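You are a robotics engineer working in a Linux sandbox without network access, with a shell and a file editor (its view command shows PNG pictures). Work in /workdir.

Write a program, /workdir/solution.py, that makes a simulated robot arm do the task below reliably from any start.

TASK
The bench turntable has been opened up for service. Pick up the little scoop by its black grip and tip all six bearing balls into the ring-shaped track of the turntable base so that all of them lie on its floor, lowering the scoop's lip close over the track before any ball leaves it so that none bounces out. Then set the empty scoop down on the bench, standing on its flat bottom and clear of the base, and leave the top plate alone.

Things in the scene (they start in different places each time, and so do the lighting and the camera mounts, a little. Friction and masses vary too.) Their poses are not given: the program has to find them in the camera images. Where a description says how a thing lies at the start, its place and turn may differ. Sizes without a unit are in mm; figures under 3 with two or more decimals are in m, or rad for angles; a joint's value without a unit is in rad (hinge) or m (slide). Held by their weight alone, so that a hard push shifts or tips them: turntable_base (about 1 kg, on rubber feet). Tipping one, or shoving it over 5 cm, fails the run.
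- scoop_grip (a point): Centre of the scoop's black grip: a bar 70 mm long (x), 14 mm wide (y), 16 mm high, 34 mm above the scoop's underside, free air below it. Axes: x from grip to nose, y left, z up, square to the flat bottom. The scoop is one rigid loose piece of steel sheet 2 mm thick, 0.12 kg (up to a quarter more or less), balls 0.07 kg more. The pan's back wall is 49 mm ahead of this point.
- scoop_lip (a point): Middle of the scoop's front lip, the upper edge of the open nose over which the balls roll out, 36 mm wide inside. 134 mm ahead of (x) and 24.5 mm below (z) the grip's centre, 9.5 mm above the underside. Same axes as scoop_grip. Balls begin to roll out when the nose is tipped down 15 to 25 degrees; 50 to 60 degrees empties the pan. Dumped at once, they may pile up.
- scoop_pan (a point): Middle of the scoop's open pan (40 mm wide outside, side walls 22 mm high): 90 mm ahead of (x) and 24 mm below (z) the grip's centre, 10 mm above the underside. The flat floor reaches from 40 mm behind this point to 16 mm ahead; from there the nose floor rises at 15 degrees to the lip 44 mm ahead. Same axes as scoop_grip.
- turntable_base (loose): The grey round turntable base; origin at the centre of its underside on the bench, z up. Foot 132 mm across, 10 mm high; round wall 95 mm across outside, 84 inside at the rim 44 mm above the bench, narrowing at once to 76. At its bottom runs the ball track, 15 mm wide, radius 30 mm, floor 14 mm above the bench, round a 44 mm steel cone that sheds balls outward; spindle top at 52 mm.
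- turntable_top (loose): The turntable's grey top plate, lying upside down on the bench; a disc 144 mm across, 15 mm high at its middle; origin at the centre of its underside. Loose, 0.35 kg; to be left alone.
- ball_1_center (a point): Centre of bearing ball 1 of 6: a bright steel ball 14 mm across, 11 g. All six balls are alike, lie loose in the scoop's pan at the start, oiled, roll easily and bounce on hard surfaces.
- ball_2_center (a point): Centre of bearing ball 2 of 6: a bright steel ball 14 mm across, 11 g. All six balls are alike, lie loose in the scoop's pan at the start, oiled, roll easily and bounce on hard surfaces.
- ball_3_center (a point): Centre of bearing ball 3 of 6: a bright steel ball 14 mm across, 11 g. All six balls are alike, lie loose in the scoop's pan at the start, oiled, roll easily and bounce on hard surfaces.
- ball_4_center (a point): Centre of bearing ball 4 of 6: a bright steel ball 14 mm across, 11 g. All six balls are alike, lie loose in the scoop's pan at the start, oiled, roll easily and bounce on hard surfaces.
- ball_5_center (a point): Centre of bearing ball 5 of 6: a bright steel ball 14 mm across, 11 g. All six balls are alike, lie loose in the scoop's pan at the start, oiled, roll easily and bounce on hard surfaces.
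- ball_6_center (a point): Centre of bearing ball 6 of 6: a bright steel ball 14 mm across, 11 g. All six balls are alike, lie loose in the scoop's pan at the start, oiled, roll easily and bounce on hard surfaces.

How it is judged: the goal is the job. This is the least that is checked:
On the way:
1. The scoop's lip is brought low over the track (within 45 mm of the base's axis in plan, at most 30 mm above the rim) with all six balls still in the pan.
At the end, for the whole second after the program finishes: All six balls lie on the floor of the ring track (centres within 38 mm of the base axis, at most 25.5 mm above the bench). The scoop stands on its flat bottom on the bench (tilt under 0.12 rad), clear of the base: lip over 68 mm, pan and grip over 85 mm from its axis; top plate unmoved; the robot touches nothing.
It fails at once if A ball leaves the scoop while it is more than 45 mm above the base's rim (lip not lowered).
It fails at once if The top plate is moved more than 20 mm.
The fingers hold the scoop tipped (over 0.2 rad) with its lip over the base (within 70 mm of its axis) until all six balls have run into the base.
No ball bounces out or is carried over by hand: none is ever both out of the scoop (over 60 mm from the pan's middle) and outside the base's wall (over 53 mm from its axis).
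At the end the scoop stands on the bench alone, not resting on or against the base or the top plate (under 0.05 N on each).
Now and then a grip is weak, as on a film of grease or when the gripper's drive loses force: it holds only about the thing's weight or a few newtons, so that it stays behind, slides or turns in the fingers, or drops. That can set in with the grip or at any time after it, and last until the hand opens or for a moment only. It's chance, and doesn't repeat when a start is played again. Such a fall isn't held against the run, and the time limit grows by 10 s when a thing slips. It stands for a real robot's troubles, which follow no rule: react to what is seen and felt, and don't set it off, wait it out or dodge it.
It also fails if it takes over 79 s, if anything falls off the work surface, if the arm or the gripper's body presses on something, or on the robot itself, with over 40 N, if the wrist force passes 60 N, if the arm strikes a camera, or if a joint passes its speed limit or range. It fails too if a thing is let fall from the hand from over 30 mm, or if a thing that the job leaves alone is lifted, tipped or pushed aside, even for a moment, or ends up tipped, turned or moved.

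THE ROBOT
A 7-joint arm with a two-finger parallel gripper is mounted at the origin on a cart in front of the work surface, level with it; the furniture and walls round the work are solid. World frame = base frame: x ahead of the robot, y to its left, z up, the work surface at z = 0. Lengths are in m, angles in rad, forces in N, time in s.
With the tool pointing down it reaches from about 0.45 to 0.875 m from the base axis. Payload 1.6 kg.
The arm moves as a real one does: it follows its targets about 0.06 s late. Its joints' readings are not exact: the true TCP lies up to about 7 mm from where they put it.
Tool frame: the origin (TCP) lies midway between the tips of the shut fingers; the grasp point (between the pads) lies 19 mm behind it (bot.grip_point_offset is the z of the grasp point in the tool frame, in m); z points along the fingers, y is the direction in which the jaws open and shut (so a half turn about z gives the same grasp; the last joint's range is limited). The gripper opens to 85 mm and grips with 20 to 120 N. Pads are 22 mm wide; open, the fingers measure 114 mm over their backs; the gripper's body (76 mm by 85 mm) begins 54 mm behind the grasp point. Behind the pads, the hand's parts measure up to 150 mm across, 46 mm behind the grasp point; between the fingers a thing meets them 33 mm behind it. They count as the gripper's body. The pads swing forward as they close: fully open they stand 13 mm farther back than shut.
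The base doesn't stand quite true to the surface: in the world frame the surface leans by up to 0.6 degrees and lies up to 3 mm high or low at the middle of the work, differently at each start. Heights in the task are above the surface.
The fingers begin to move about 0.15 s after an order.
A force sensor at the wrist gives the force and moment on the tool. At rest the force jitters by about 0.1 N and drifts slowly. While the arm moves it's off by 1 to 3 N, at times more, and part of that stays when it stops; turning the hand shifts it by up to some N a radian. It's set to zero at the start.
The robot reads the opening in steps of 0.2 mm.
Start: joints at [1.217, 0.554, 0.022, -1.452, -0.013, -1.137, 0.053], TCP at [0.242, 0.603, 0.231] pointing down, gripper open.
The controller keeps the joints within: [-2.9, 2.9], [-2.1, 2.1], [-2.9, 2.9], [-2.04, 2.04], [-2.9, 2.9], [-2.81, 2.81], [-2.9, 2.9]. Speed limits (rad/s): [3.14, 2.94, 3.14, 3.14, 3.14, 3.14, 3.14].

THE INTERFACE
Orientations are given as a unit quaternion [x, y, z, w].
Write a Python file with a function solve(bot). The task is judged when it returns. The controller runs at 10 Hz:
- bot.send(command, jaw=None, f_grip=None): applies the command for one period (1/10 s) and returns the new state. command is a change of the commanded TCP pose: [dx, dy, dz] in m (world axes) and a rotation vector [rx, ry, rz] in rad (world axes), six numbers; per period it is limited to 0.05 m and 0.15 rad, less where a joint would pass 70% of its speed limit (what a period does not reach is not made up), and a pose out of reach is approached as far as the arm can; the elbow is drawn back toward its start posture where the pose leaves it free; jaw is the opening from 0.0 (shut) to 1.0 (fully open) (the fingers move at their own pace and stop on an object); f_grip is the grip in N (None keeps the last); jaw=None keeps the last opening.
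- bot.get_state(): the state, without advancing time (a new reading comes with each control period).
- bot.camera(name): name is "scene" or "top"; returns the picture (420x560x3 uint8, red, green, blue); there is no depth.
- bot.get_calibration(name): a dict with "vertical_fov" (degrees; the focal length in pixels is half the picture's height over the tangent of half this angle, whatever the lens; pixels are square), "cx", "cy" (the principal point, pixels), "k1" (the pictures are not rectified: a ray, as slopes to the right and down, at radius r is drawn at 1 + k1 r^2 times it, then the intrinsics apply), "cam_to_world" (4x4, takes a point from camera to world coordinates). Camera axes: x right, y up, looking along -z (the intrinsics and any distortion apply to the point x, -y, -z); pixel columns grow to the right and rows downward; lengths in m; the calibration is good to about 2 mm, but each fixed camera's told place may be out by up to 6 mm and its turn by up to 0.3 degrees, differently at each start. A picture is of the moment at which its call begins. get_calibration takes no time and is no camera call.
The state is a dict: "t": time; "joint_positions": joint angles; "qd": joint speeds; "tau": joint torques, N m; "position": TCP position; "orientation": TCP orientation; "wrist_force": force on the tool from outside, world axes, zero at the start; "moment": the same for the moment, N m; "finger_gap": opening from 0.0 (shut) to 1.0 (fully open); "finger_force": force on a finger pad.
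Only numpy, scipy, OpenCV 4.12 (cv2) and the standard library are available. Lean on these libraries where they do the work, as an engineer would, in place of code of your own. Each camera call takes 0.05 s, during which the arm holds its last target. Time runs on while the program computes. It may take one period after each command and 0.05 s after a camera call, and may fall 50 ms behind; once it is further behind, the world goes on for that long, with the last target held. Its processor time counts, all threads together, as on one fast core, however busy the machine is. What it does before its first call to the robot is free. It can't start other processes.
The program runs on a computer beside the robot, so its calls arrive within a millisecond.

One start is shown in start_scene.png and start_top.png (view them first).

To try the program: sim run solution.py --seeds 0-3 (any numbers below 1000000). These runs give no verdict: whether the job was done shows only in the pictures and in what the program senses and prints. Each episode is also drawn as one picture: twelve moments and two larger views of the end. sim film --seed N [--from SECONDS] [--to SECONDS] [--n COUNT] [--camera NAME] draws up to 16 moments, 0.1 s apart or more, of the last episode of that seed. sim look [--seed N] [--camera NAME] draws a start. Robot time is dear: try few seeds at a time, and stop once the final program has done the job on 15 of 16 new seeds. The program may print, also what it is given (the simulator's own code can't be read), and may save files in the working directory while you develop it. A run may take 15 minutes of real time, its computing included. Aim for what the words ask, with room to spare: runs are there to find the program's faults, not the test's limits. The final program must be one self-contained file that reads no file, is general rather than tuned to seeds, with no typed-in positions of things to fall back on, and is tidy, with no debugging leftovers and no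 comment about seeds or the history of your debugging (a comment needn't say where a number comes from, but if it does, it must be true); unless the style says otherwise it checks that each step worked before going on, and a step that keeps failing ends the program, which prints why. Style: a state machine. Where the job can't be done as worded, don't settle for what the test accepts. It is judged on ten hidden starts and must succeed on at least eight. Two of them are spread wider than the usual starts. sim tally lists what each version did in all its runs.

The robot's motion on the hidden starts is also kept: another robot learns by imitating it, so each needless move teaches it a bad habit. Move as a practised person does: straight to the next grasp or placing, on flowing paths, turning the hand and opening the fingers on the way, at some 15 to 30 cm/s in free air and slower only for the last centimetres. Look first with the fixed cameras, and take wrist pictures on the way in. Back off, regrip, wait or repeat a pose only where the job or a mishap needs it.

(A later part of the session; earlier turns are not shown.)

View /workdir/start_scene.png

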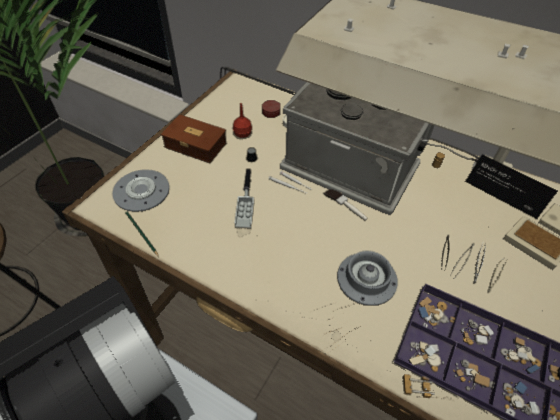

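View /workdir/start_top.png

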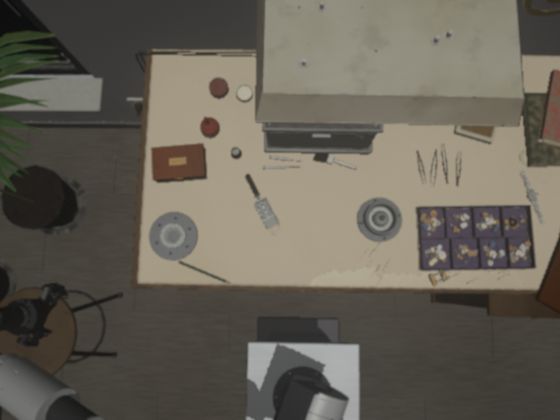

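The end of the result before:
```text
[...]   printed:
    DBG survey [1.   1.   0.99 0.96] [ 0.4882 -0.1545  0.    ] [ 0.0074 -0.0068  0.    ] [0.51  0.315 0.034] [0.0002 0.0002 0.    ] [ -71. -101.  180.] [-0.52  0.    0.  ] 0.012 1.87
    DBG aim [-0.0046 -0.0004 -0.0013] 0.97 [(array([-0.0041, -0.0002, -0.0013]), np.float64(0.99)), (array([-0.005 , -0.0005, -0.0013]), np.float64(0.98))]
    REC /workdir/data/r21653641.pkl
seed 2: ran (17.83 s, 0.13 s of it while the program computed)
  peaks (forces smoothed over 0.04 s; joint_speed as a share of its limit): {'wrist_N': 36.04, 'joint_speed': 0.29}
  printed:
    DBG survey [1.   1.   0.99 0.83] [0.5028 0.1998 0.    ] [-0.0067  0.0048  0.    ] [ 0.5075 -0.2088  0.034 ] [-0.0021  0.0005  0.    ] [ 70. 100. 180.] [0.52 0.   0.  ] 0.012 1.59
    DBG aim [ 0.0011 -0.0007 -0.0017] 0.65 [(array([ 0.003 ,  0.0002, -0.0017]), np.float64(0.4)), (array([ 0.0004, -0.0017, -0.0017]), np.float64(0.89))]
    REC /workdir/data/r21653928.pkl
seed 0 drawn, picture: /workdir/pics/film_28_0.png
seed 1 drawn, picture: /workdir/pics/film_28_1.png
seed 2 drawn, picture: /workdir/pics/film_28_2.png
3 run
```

```bash
cd /workdir; cat > show.py <<'E'
import pickle,sys,numpy as np
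from scipy.spatial.transform import Rotation as Rot
np.set_printoptions(precision=3,suppress=True,linewidth=220,floatmode='fixed',sign=' ')
d=pickle.load(open(sys.argv[1],'rb'))
a,b=(float(x) for x in sys.argv[2:4]) if len(sys.argv)>2 else (0,99)
for w,c,k,s in d['log']:
    if not a<=s['t']<=b: continue
    R=Rot.from_quat(s['orientation']).as_matrix()
    print('%-9s %5.2f'%(w[:9],s['t']),s['position'],'%5.1f'%np.degrees(np.arcsin(R[2,0])),'F',np.round(s['wrist_force'],1).tolist(),'M',s['moment']@R,'g %.3f %.1f'%(s['finger_gap'],s['finger_force']),'q3,4,7 %.2f %.2f %.2f'%tuple(s['joint_positions'][[2,3,6]]))
E
python3 show.py data/r21653928.pkl 3.5 99
```

View /workdir/pics/film_28_2.png

```text
reach      3.53 [ 0.512 -0.198  0.062]   0.1 F [0.3, 0.5, 0.2] M [ 0.000 -0.001 -0.006] g 0.549 0.0 q3,4,7 -0.41 -1.77 1.26
reach      3.63 [ 0.512 -0.196  0.048]   0.1 F [-0.7, 0.0, -0.0] M [-0.001  0.001 -0.001] g 0.549 0.0 q3,4,7 -0.39 -1.78 1.26
reach      3.73 [ 0.512 -0.195  0.037]   0.0 F [-0.8, -0.1, -0.1] M [ 0.006  0.007  0.006] g 0.549 0.0 q3,4,7 -0.37 -1.79 1.26
reach      3.83 [ 0.512 -0.195  0.028]  -0.0 F [-0.9, 0.5, 0.2] M [ 0.005  0.006 -0.001] g 0.549 0.0 q3,4,7 -0.36 -1.79 1.26
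reach      3.93 [ 0.512 -0.195  0.022]  -0.0 F [-0.4, 0.4, 0.0] M [-0.000  0.002 -0.002] g 0.549 0.0 q3,4,7 -0.35 -1.79 1.26
reach      4.03 [ 0.512 -0.194  0.019]  -0.0 F [-0.3, 0.0, -0.4] M [-0.002  0.010  0.004] g 0.549 0.0 q3,4,7 -0.34 -1.80 1.27
grasp      4.13 [ 0.512 -0.194  0.018]   0.0 F [-0.6, 0.1, 0.1] M [-0.004  0.009 -0.009] g 0.549 0.0 q3,4,7 -0.33 -1.80 1.27
grasp      4.23 [ 0.512 -0.194  0.018]   0.0 F [-0.8, 0.0, 0.2] M [ 0.001  0.010  0.008] g 0.481 0.0 q3,4,7 -0.33 -1.80 1.28
grasp      4.33 [ 0.512 -0.194  0.018]   0.0 F [-0.2, 0.1, 0.1] M [ 0.001  0.006  0.002] g 0.306 0.0 q3,4,7 -0.32 -1.80 1.28
grasp      4.43 [ 0.513 -0.195  0.018]   0.0 F [-1.1, 1.1, 5.8] M [-0.099 -0.314  0.011] g 0.143 87.4 q3,4,7 -0.31 -1.80 1.29
grasp      4.53 [ 0.513 -0.194  0.019]  -0.0 F [-0.2, 0.5, 2.2] M [ 0.096 -0.076 -0.000] g 0.143 87.5 q3,4,7 -0.31 -1.80 1.29
transport  4.63 [ 0.513 -0.194  0.019]  -0.1 F [-0.3, 0.3, -1.9] M [ 0.016  0.099  0.009] g 0.143 87.1 q3,4,7 -0.30 -1.80 1.30
transport  4.73 [ 0.512 -0.194  0.020]  -0.8 F [-0.2, 0.4, -1.9] M [-0.004  0.104  0.007] g 0.143 87.2 q3,4,7 -0.29 -1.81 1.29
transport  4.83 [ 0.512 -0.194  0.024]  -1.9 F [-0.2, 0.5, -2.1] M [ 0.011  0.125  0.004] g 0.143 87.2 q3,4,7 -0.27 -1.81 1.28
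transport  4.93 [ 0.513 -0.194  0.029]  -3.0 F [-0.8, -0.2, -2.1] M [ 0.028  0.179  0.002] g 0.143 87.2 q3,4,7 -0.25 -1.81 1.27
transport  5.03 [ 0.513 -0.191  0.032]  -3.8 F [-1.1, -0.4, -2.4] M [ 0.023  0.213  0.001] g 0.143 87.2 q3,4,7 -0.24 -1.81 1.26
transport  5.13 [ 0.514 -0.184  0.032]  -4.1 F [-0.9, -0.7, -2.1] M [ 0.004  0.211  0.000] g 0.143 87.3 q3,4,7 -0.23 -1.82 1.25
transport  5.23 [ 0.515 -0.174  0.031]  -4.0 F [-0.5, -0.1, -2.5] M [ 0.012  0.203 -0.001] g 0.143 87.3 q3,4,7 -0.22 -1.82 1.25
transport  5.33 [ 0.517 -0.161  0.031]  -4.0 F [-0.6, 0.0, -2.7] M [ 0.015  0.194  0.000] g 0.143 87.3 q3,4,7 -0.21 -1.83 1.24
transport  5.43 [ 0.519 -0.146  0.031]  -4.0 F [-0.9, 0.4, -1.8] M [ 0.017  0.189  0.005] g 0.143 87.3 q3,4,7 -0.20 -1.84 1.24
transport  5.53 [ 0.522 -0.129  0.031]  -4.0 F [-1.4, 0.1, -1.9] M [ 0.011  0.178 -0.003] g 0.143 87.3 q3,4,7 -0.19 -1.85 1.23
transport  5.63 [ 0.525 -0.111  0.031]  -4.0 F [-0.9, 0.2, -2.0] M [ 0.013  0.169 -0.005] g 0.143 87.3 q3,4,7 -0.17 -1.85 1.23
transport  5.73 [ 0.527 -0.092  0.031]  -4.0 F [-0.1, -0.6, -1.9] M [ 0.010  0.165 -0.003] g 0.143 87.3 q3,4,7 -0.16 -1.86 1.22
transport  5.83 [ 0.530 -0.074  0.031]  -4.0 F [-0.3, 0.6, -2.0] M [ 0.004  0.168  0.000] g 0.143 87.3 q3,4,7 -0.15 -1.86 1.22
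transport  5.93 [ 0.532 -0.057  0.031]  -4.0 F [-1.0, -1.0, -2.7] M [ 0.011  0.151  0.001] g 0.143 87.3 q3,4,7 -0.14 -1.86 1.21
transport  6.03 [ 0.534 -0.042  0.031]  -4.0 F [-1.2, 0.7, -1.2] M [ 0.013  0.154  0.001] g 0.143 87.3 q3,4,7 -0.13 -1.86 1.21
transport  6.13 [ 0.536 -0.029  0.031]  -4.0 F [-0.7, 0.0, -2.2] M [ 0.016  0.144 -0.005] g 0.143 87.3 q3,4,7 -0.12 -1.86 1.20
transport  6.23 [ 0.537 -0.018  0.031]  -4.0 F [-0.5, 0.1, -2.1] M [ 0.006  0.147 -0.001] g 0.143 87.3 q3,4,7 -0.11 -1.86 1.20
transport  6.33 [ 0.538 -0.011  0.031]  -4.0 F [-0.4, 0.5, -2.3] M [ 0.020  0.134 -0.005] g 0.143 87.3 q3,4,7 -0.11 -1.86 1.20
transport  6.43 [ 0.539 -0.007  0.031]  -4.0 F [-0.4, 0.3, -2.0] M [ 0.014  0.135  0.007] g 0.143 87.3 q3,4,7 -0.11 -1.86 1.20
aim        6.53 [ 0.539 -0.007  0.031]  -4.0 F [-0.6, -0.3, -2.2] M [ 0.011  0.178 -0.001] g 0.143 87.3 q3,4,7 -0.11 -1.86 1.20
pour       6.73 [ 0.539 -0.006  0.032]  -4.2 F [-0.4, -0.3, -2.7] M [-0.022  0.215  0.002] g 0.143 87.3 q3,4,7 -0.10 -1.86 1.20
pour       6.83 [ 0.538 -0.001  0.035]  -5.3 F [-0.4, 0.2, -2.3] M [-0.008  0.175 -0.000] g 0.143 87.3 q3,4,7 -0.09 -1.86 1.19
pour       6.93 [ 0.537  0.003  0.042]  -6.9 F [-0.4, -0.0, -1.5] M [ 0.019  0.221  0.004] g 0.143 87.2 q3,4,7 -0.07 -1.85 1.17
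pour       7.03 [ 0.537  0.008  0.049]  -8.6 F [-0.5, 0.1, -1.9] M [ 0.019  0.272 -0.003] g 0.143 87.2 q3,4,7 -0.05 -1.85 1.16
pour       7.13 [ 0.536  0.013  0.054]  -9.7 F [0.1, -0.3, -1.6] M [ 0.012  0.288  0.001] g 0.143 87.2 q3,4,7 -0.03 -1.85 1.15
pour       7.23 [ 0.535  0.018  0.055]  -9.9 F [-0.4, -1.0, -1.5] M [ 0.026  0.345  0.001] g 0.143 87.2 q3,4,7 -0.03 -1.85 1.16
pour       7.33 [ 0.533  0.027  0.056]  -9.6 F [-0.8, 0.1, -2.7] M [ 0.004  0.287  0.001] g 0.143 87.2 q3,4,7 -0.04 -1.86 1.18
pour       7.43 [ 0.531  0.036  0.058]  -8.6 F [-0.6, -0.7, -1.9] M [ 0.002  0.268  0.000] g 0.143 87.2 q3,4,7 -0.05 -1.87 1.21
pour       7.53 [ 0.529  0.045  0.060]  -7.5 F [-0.3, -0.3, -1.8] M [ 0.011  0.221 -0.007] g 0.143 87.2 q3,4,7 -0.06 -1.87 1.25
pour       7.63 [ 0.528  0.053  0.064]  -6.2 F [-0.5, 0.0, -2.2] M [ 0.006  0.182 -0.002] g 0.143 87.2 q3,4,7 -0.08 -1.87 1.29
pour       7.73 [ 0.527  0.058  0.067]  -4.8 F [-0.8, 0.3, -2.3] M [-0.003  0.152 -0.002] g 0.143 87.2 q3,4,7 -0.10 -1.87 1.32
pour       7.83 [ 0.527  0.059  0.069]  -3.5 F [-0.8, -0.4, -2.1] M [ 0.000  0.122  0.002] g 0.143 87.2 q3,4,7 -0.12 -1.87 1.35
pour       7.93 [ 0.527  0.057  0.072]  -1.8 F [-0.9, -0.5, -2.0] M [ 0.008  0.139  0.002] g 0.143 87.2 q3,4,7 -0.14 -1.87 1.38
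pour       8.03 [ 0.526  0.056  0.075]  -0.0 F [-0.7, 0.1, -1.9] M [ 0.009  0.108  0.004] g 0.143 87.2 q3,4,7 -0.17 -1.87 1.42
pour       8.13 [ 0.526  0.057  0.079]   1.9 F [-0.7, 0.0, -1.8] M [ 0.002  0.061 -0.004] g 0.143 87.2 q3,4,7 -0.20 -1.87 1.46
pour       8.23 [ 0.526  0.058  0.082]   4.0 F [-0.7, 0.0, -1.9] M [ 0.012  0.037 -0.001] g 0.143 87.2 q3,4,7 -0.23 -1.87 1.50
pour       8.33 [ 0.526  0.058  0.085]   6.0 F [-0.6, -0.1, -2.1] M [-0.007 -0.010  0.001] g 0.143 87.2 q3,4,7 -0.26 -1.87 1.54
pour       8.43 [ 0.526  0.059  0.088]   8.0 F [-0.2, -0.3, -2.2] M [ 0.012 -0.035  0.005] g 0.143 87.2 q3,4,7 -0.29 -1.87 1.58
pour       8.53 [ 0.526  0.060  0.090]   9.7 F [-0.3, 0.3, -2.1] M [ 0.006 -0.065 -0.002] g 0.143 87.2 q3,4,7 -0.31 -1.87 1.62
pour       8.63 [ 0.526  0.061  0.092]  11.2 F [-0.5, -0.2, -2.1] M [ 0.006 -0.102 -0.006] g 0.143 87.2 q3,4,7 -0.33 -1.86 1.65
pour       8.73 [ 0.526  0.062  0.094]  12.4 F [-0.2, 0.1, -2.6] M [-0.016 -0.127 -0.012] g 0.143 88.3 q3,4,7 -0.35 -1.86 1.67
pour       8.83 [ 0.526  0.062  0.096]  13.5 F [-0.6, -0.3, -1.7] M [ 0.004 -0.126 -0.002] g 0.143 88.8 q3,4,7 -0.36 -1.86 1.69
pour       8.93 [ 0.526  0.062  0.098]  14.4 F [-0.4, 0.2, -1.8] M [ 0.009 -0.161  0.006] g 0.143 89.1 q3,4,7 -0.37 -1.86 1.71
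pour       9.03 [ 0.526  0.062  0.099]  15.2 F [-0.8, 0.0, -1.9] M [ 0.016 -0.164  0.008] g 0.143 89.2 q3,4,7 -0.38 -1.86 1.72
pour       9.13 [ 0.526  0.063  0.100]  16.0 F [-0.6, -0.4, -1.9] M [ 0.004 -0.173  0.003] g 0.143 89.3 q3,4,7 -0.39 -1.85 1.74
pour       9.23 [ 0.526  0.063  0.101]  16.7 F [-0.5, 0.1, -1.7] M [ 0.013 -0.207  0.010] g 0.143 89.3 q3,4,7 -0.40 -1.85 1.75
pour       9.33 [ 0.526  0.064  0.103]  17.3 F [-0.5, -0.0, -1.5] M [ 0.011 -0.223  0.001] g 0.143 89.4 q3,4,7 -0.41 -1.85 1.76
pour       9.43 [ 0.526  0.064  0.104]  17.9 F [-0.3, 0.4, -1.2] M [ 0.007 -0.230 -0.003] g 0.143 89.3 q3,4,7 -0.41 -1.85 1.77
pour       9.53 [ 0.526  0.065  0.105]  18.5 F [-0.6, -0.2, -1.2] M [ 0.002 -0.271 -0.005] g 0.143 89.0 q3,4,7 -0.42 -1.85 1.79
pour       9.63 [ 0.526  0.065  0.105]  19.0 F [-0.6, -0.2, -1.4] M [-0.000 -0.253  0.007] g 0.143 89.4 q3,4,7 -0.42 -1.85 1.80
pour       9.73 [ 0.525  0.066  0.106]  19.6 F [-0.5, -0.2, -1.5] M [ 0.009 -0.262  0.001] g 0.143 89.3 q3,4,7 -0.43 -1.85 1.81
pour       9.83 [ 0.525  0.066  0.107]  20.1 F [-0.5, 0.0, -1.5] M [ 0.006 -0.278  0.006] g 0.143 89.2 q3,4,7 -0.43 -1.85 1.82
pour       9.93 [ 0.525  0.067  0.108]  20.6 F [-0.7, -0.3, -1.7] M [ 0.018 -0.282  0.004] g 0.143 89.2 q3,4,7 -0.44 -1.84 1.83
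pour      10.03 [ 0.525  0.067  0.109]  21.2 F [-0.8, 0.3, -1.1] M [ 0.009 -0.282  0.002] g 0.143 89.2 q3,4,7 -0.44 -1.84 1.84
pour      10.13 [ 0.525  0.068  0.110]  21.8 F [-0.5, -0.3, -1.5] M [ 0.004 -0.293 -0.005] g 0.143 89.2 q3,4,7 -0.45 -1.84 1.85
pour      10.23 [ 0.525  0.068  0.111]  22.4 F [-0.8, -0.3, -1.4] M [ 0.005 -0.301 -0.009] g 0.143 89.2 q3,4,7 -0.46 -1.84 1.86
pour      10.33 [ 0.525  0.069  0.112]  23.0 F [-0.4, -0.0, -1.6] M [ 0.009 -0.320  0.000] g 0.143 89.2 q3,4,7 -0.46 -1.84 1.87
pour      10.43 [ 0.525  0.069  0.114]  23.8 F [-0.6, -0.1, -1.3] M [ 0.007 -0.330 -0.001] g 0.143 89.2 q3,4,7 -0.47 -1.84 1.88
pour      10.53 [ 0.525  0.070  0.115]  24.6 F [-0.7, 0.1, -1.7] M [ 0.005 -0.333 -0.009] g 0.143 89.2 q3,4,7 -0.47 -1.84 1.90
pour      10.63 [ 0.524  0.071  0.116]  25.4 F [-0.6, 0.0, -2.1] M [ 0.003 -0.355  0.005] g 0.143 89.2 q3,4,7 -0.48 -1.83 1.91
pour      10.73 [ 0.524  0.072  0.118]  26.4 F [-0.6, 0.1, -1.6] M [ 0.009 -0.367  0.006] g 0.143 89.2 q3,4,7 -0.49 -1.83 1.93
pour      10.83 [ 0.524  0.073  0.120]  27.4 F [-0.8, -0.5, -1.4] M [ 0.013 -0.387 -0.010] g 0.143 89.2 q3,4,7 -0.50 -1.83 1.95
pour      10.93 [ 0.524  0.074  0.122]  28.7 F [-0.7, -0.3, -1.4] M [ 0.008 -0.394 -0.003] g 0.143 89.2 q3,4,7 -0.51 -1.82 1.97
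pour      11.03 [ 0.524  0.076  0.125]  30.5 F [-0.6, -0.2, -1.4] M [-0.007 -0.421  0.002] g 0.143 89.2 q3,4,7 -0.52 -1.82 1.99
pour      11.13 [ 0.523  0.079  0.129]  32.8 F [-0.8, 0.1, -1.5] M [-0.006 -0.448  0.008] g 0.143 89.2 q3,4,7 -0.54 -1.81 2.02
pour      11.23 [ 0.522  0.083  0.133]  35.5 F [-0.8, -0.1, -1.4] M [ 0.000 -0.497  0.007] g 0.143 89.2 q3,4,7 -0.56 -1.80 2.06
pour      11.33 [ 0.522  0.087  0.138]  38.5 F [-1.3, -0.2, -1.9] M [ 0.002 -0.534  0.002] g 0.143 89.2 q3,4,7 -0.57 -1.79 2.10
pour      11.43 [ 0.521  0.092  0.142]  41.6 F [-0.3, 0.5, -1.3] M [ 0.006 -0.585  0.001] g 0.143 89.2 q3,4,7 -0.59 -1.77 2.13
pour      11.53 [ 0.520  0.097  0.147]  44.7 F [-0.5, 0.1, -1.6] M [ 0.002 -0.627 -0.007] g 0.143 89.2 q3,4,7 -0.60 -1.76 2.17
pour      11.63 [ 0.519  0.102  0.150]  47.6 F [-0.7, 0.4, -1.9] M [ 0.008 -0.661  0.005] g 0.143 89.2 q3,4,7 -0.61 -1.75 2.20
pour      11.73 [ 0.519  0.106  0.153]  50.2 F [-0.5, 0.7, -1.4] M [ 0.003 -0.695  0.003] g 0.143 89.2 q3,4,7 -0.61 -1.74 2.22
pour      11.83 [ 0.518  0.110  0.156]  52.4 F [-0.5, -0.1, -1.4] M [ 0.002 -0.739 -0.002] g 0.143 89.2 q3,4,7 -0.61 -1.73 2.24
pour      11.93 [ 0.518  0.112  0.158]  54.0 F [-0.4, 0.2, -1.1] M [ 0.001 -0.737 -0.002] g 0.143 89.2 q3,4,7 -0.61 -1.72 2.26
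pour      12.03 [ 0.517  0.113  0.159]  54.9 F [-0.2, -0.2, -1.6] M [ 0.012 -0.748  0.002] g 0.143 89.2 q3,4,7 -0.61 -1.72 2.27
pour      12.13 [ 0.517  0.114  0.159]  55.1 F [-0.6, 0.3, -2.1] M [-0.017 -0.754  0.000] g 0.143 89.3 q3,4,7 -0.60 -1.72 2.28
pour      12.23 [ 0.518  0.115  0.159]  55.0 F [-0.2, 0.0, -1.4] M [ 0.017 -0.748 -0.000] g 0.143 89.3 q3,4,7 -0.59 -1.72 2.28
pour      12.33 [ 0.518  0.114  0.159]  55.0 F [-0.3, 0.0, -1.5] M [ 0.002 -0.731 -0.001] g 0.143 89.3 q3,4,7 -0.59 -1.72 2.29
park      12.43 [ 0.517  0.113  0.159]  54.6 F [-0.9, 0.2, -1.7] M [-0.010 -0.763 -0.002] g 0.143 89.3 q3,4,7 -0.58 -1.72 2.29
park      12.53 [ 0.519  0.110  0.157]  52.5 F [-0.3, 0.7, -2.5] M [ 0.039 -0.783  0.001] g 0.143 89.3 q3,4,7 -0.57 -1.73 2.27
park      12.63 [ 0.520  0.101  0.155]  48.6 F [-0.7, -0.2, -1.3] M [ 0.014 -0.715 -0.008] g 0.143 89.3 q3,4,7 -0.55 -1.76 2.24
park      12.73 [ 0.522  0.090  0.152]  43.5 F [0.3, 0.2, -1.2] M [ 0.001 -0.626  0.002] g 0.143 89.2 q3,4,7 -0.53 -1.78 2.20
park      12.83 [ 0.524  0.078  0.148]  37.8 F [-0.3, 1.0, -0.7] M [ 0.006 -0.538 -0.003] g 0.143 89.2 q3,4,7 -0.50 -1.81 2.13
park      12.93 [ 0.526  0.066  0.143]  32.2 F [-0.7, 0.0, -1.1] M [-0.005 -0.440  0.004] g 0.143 89.2 q3,4,7 -0.46 -1.83 2.06
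park      13.03 [ 0.527  0.056  0.137]  27.3 F [-0.7, -0.1, -1.1] M [ 0.000 -0.356  0.000] g 0.143 89.2 q3,4,7 -0.42 -1.85 1.99
park      13.13 [ 0.529  0.048  0.129]  23.3 F [-0.5, 0.4, -1.0] M [-0.001 -0.319 -0.003] g 0.143 89.2 q3,4,7 -0.38 -1.86 1.92
park      13.23 [ 0.530  0.040  0.121]  19.5 F [-0.3, 0.5, -1.4] M [ 0.001 -0.284  0.007] g 0.143 89.2 q3,4,7 -0.34 -1.87 1.84
park      13.33 [ 0.531  0.030  0.111]  15.6 F [-0.6, 0.5, -1.8] M [-0.000 -0.205 -0.008] g 0.143 89.2 q3,4,7 -0.29 -1.88 1.76
park      13.43 [ 0.533  0.021  0.102]  11.8 F [-0.8, 0.4, -1.7] M [ 0.004 -0.140  0.002] g 0.143 89.2 q3,4,7 -0.23 -1.89 1.68
park      13.53 [ 0.535  0.012  0.092]   8.5 F [-0.5, 0.4, -1.6] M [ 0.002 -0.063 -0.002] g 0.143 89.2 q3,4,7 -0.19 -1.89 1.60
park      13.63 [ 0.536  0.004  0.085]   5.8 F [-0.5, -0.7, -1.0] M [ 0.001 -0.013  0.000] g 0.143 89.2 q3,4,7 -0.14 -1.89 1.53
park      13.73 [ 0.537 -0.001  0.078]   3.8 F [-0.6, -0.4, -1.5] M [ 0.015  0.031 -0.002] g 0.143 89.2 q3,4,7 -0.11 -1.89 1.48
park      13.83 [ 0.538 -0.004  0.071]   2.7 F [-0.5, -0.7, -1.0] M [ 0.007  0.046  0.003] g 0.143 89.2 q3,4,7 -0.09 -1.89 1.45
park      13.93 [ 0.538 -0.005  0.063]   1.9 F [-0.2, 0.2, -1.1] M [ 0.007  0.032 -0.000] g 0.143 89.2 q3,4,7 -0.08 -1.89 1.44
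park      14.03 [ 0.538 -0.005  0.053]   1.2 F [-0.5, -0.2, -1.3] M [ 0.006  0.036 -0.003] g 0.143 89.2 q3,4,7 -0.07 -1.90 1.42
park      14.13 [ 0.538 -0.006  0.043]   0.7 F [-0.2, 0.3, -1.0] M [-0.000  0.050  0.002] g 0.143 89.2 q3,4,7 -0.06 -1.90 1.40
park      14.23 [ 0.538 -0.007  0.034]   0.3 F [-0.8, 0.1, -1.7] M [ 0.002  0.063  0.004] g 0.143 89.2 q3,4,7 -0.05 -1.90 1.39
park      14.33 [ 0.538 -0.008  0.028]   0.0 F [-0.4, 0.4, -1.7] M [ 0.009  0.067  0.001] g 0.143 89.2 q3,4,7 -0.05 -1.90 1.39
park      14.43 [ 0.538 -0.008  0.025]   0.0 F [-1.8, -2.8, 9.6] M [-0.198 -0.353 -0.107] g 0.143 90.7 q3,4,7 -0.05 -1.90 1.39
park      14.53 [ 0.539 -0.008  0.024]   0.0 F [-3.0, -3.6, 15.5] M [-0.431 -0.647 -0.212] g 0.143 91.5 q3,4,7 -0.05 -1.90 1.39
park      14.63 [ 0.540 -0.008  0.022]   0.0 F [-2.3, -2.9, 15.4] M [-0.373 -0.638 -0.185] g 0.143 91.5 q3,4,7 -0.05 -1.90 1.38
park      14.73 [ 0.540 -0.008  0.021]   0.0 F [-1.7, -3.6, 15.7] M [-0.248 -0.576 -0.142] g 0.143 91.7 q3,4,7 -0.05 -1.90 1.38
park      14.83 [ 0.540 -0.009  0.020]   0.1 F [-3.9, -3.7, 34.6] M [-0.620 -0.694 -0.053] g 0.143 94.4 q3,4,7 -0.05 -1.90 1.38
park      14.93 [ 0.540 -0.009  0.020]   0.0 F [-3.8, -2.2, 35.7] M [-0.652 -0.970 -0.076] g 0.143 94.8 q3,4,7 -0.05 -1.90 1.38
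release   15.03 [ 0.540 -0.009  0.020]   0.0 F [-4.0, -1.9, 35.9] M [-0.657 -1.026 -0.077] g 0.143 94.8 q3,4,7 -0.05 -1.90 1.38
release   15.13 [ 0.540 -0.008  0.019]   0.0 F [-0.1, 0.3, 1.2] M [ 0.063 -0.014 -0.001] g 0.211 0.0 q3,4,7 -0.05 -1.90 1.38
release   15.23 [ 0.539 -0.008  0.017]  -0.0 F [-0.6, -0.2, 0.2] M [-0.012  0.015  0.003] g 0.387 0.0 q3,4,7 -0.05 -1.90 1.38
release   15.33 [ 0.539 -0.008  0.016]  -0.0 F [-0.7, 0.2, 0.3] M [-0.003  0.008 -0.001] g 0.544 0.0 q3,4,7 -0.05 -1.90 1.38
release   15.43 [ 0.538 -0.008  0.016]  -0.0 F [-0.4, 0.1, 0.2] M [ 0.001  0.003  0.005] g 0.549 0.0 q3,4,7 -0.05 -1.90 1.38
release   15.53 [ 0.538 -0.008  0.017]  -0.0 F [-0.7, 0.0, -0.3] M [ 0.006  0.007 -0.001] g 0.549 0.0 q3,4,7 -0.05 -1.90 1.38
release   15.63 [ 0.536 -0.008  0.021]  -0.1 F [-1.1, 0.1, -0.6] M [-0.019  0.002 -0.004] g 0.549 0.0 q3,4,7 -0.05 -1.90 1.38
release   15.73 [ 0.537 -0.008  0.032]  -0.1 F [-0.4, 0.4, 0.2] M [-0.004  0.011 -0.007] g 0.549 0.0 q3,4,7 -0.05 -1.90 1.38
release   15.83 [ 0.538 -0.008  0.049]  -0.1 F [-0.6, 0.3, 0.4] M [ 0.009  0.008 -0.007] g 0.549 0.0 q3,4,7 -0.06 -1.89 1.38
release   15.93 [ 0.538 -0.008  0.066]  -0.1 F [0.2, 0.4, 0.3] M [ 0.008  0.008 -0.004] g 0.549 0.0 q3,4,7 -0.06 -1.88 1.39
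release   16.03 [ 0.538 -0.008  0.084]  -0.1 F [-0.4, -0.6, 0.4] M [ 0.001  0.012 -0.004] g 0.549 0.0 q3,4,7 -0.06 -1.88 1.39
release   16.13 [ 0.539 -0.008  0.099]  -0.1 F [-1.0, 0.2, -0.1] M [ 0.007  0.015  0.001] g 0.549 0.0 q3,4,7 -0.06 -1.87 1.39
release   16.23 [ 0.539 -0.008  0.111]  -0.0 F [0.0, -0.5, 0.6] M [ 0.018  0.010 -0.007] g 0.549 0.0 q3,4,7 -0.06 -1.86 1.39
release   16.33 [ 0.539 -0.008  0.117]  -0.0 F [-0.4, 0.2, 0.7] M [ 0.015  0.009  0.000] g 0.549 0.0 q3,4,7 -0.07 -1.86 1.39
```

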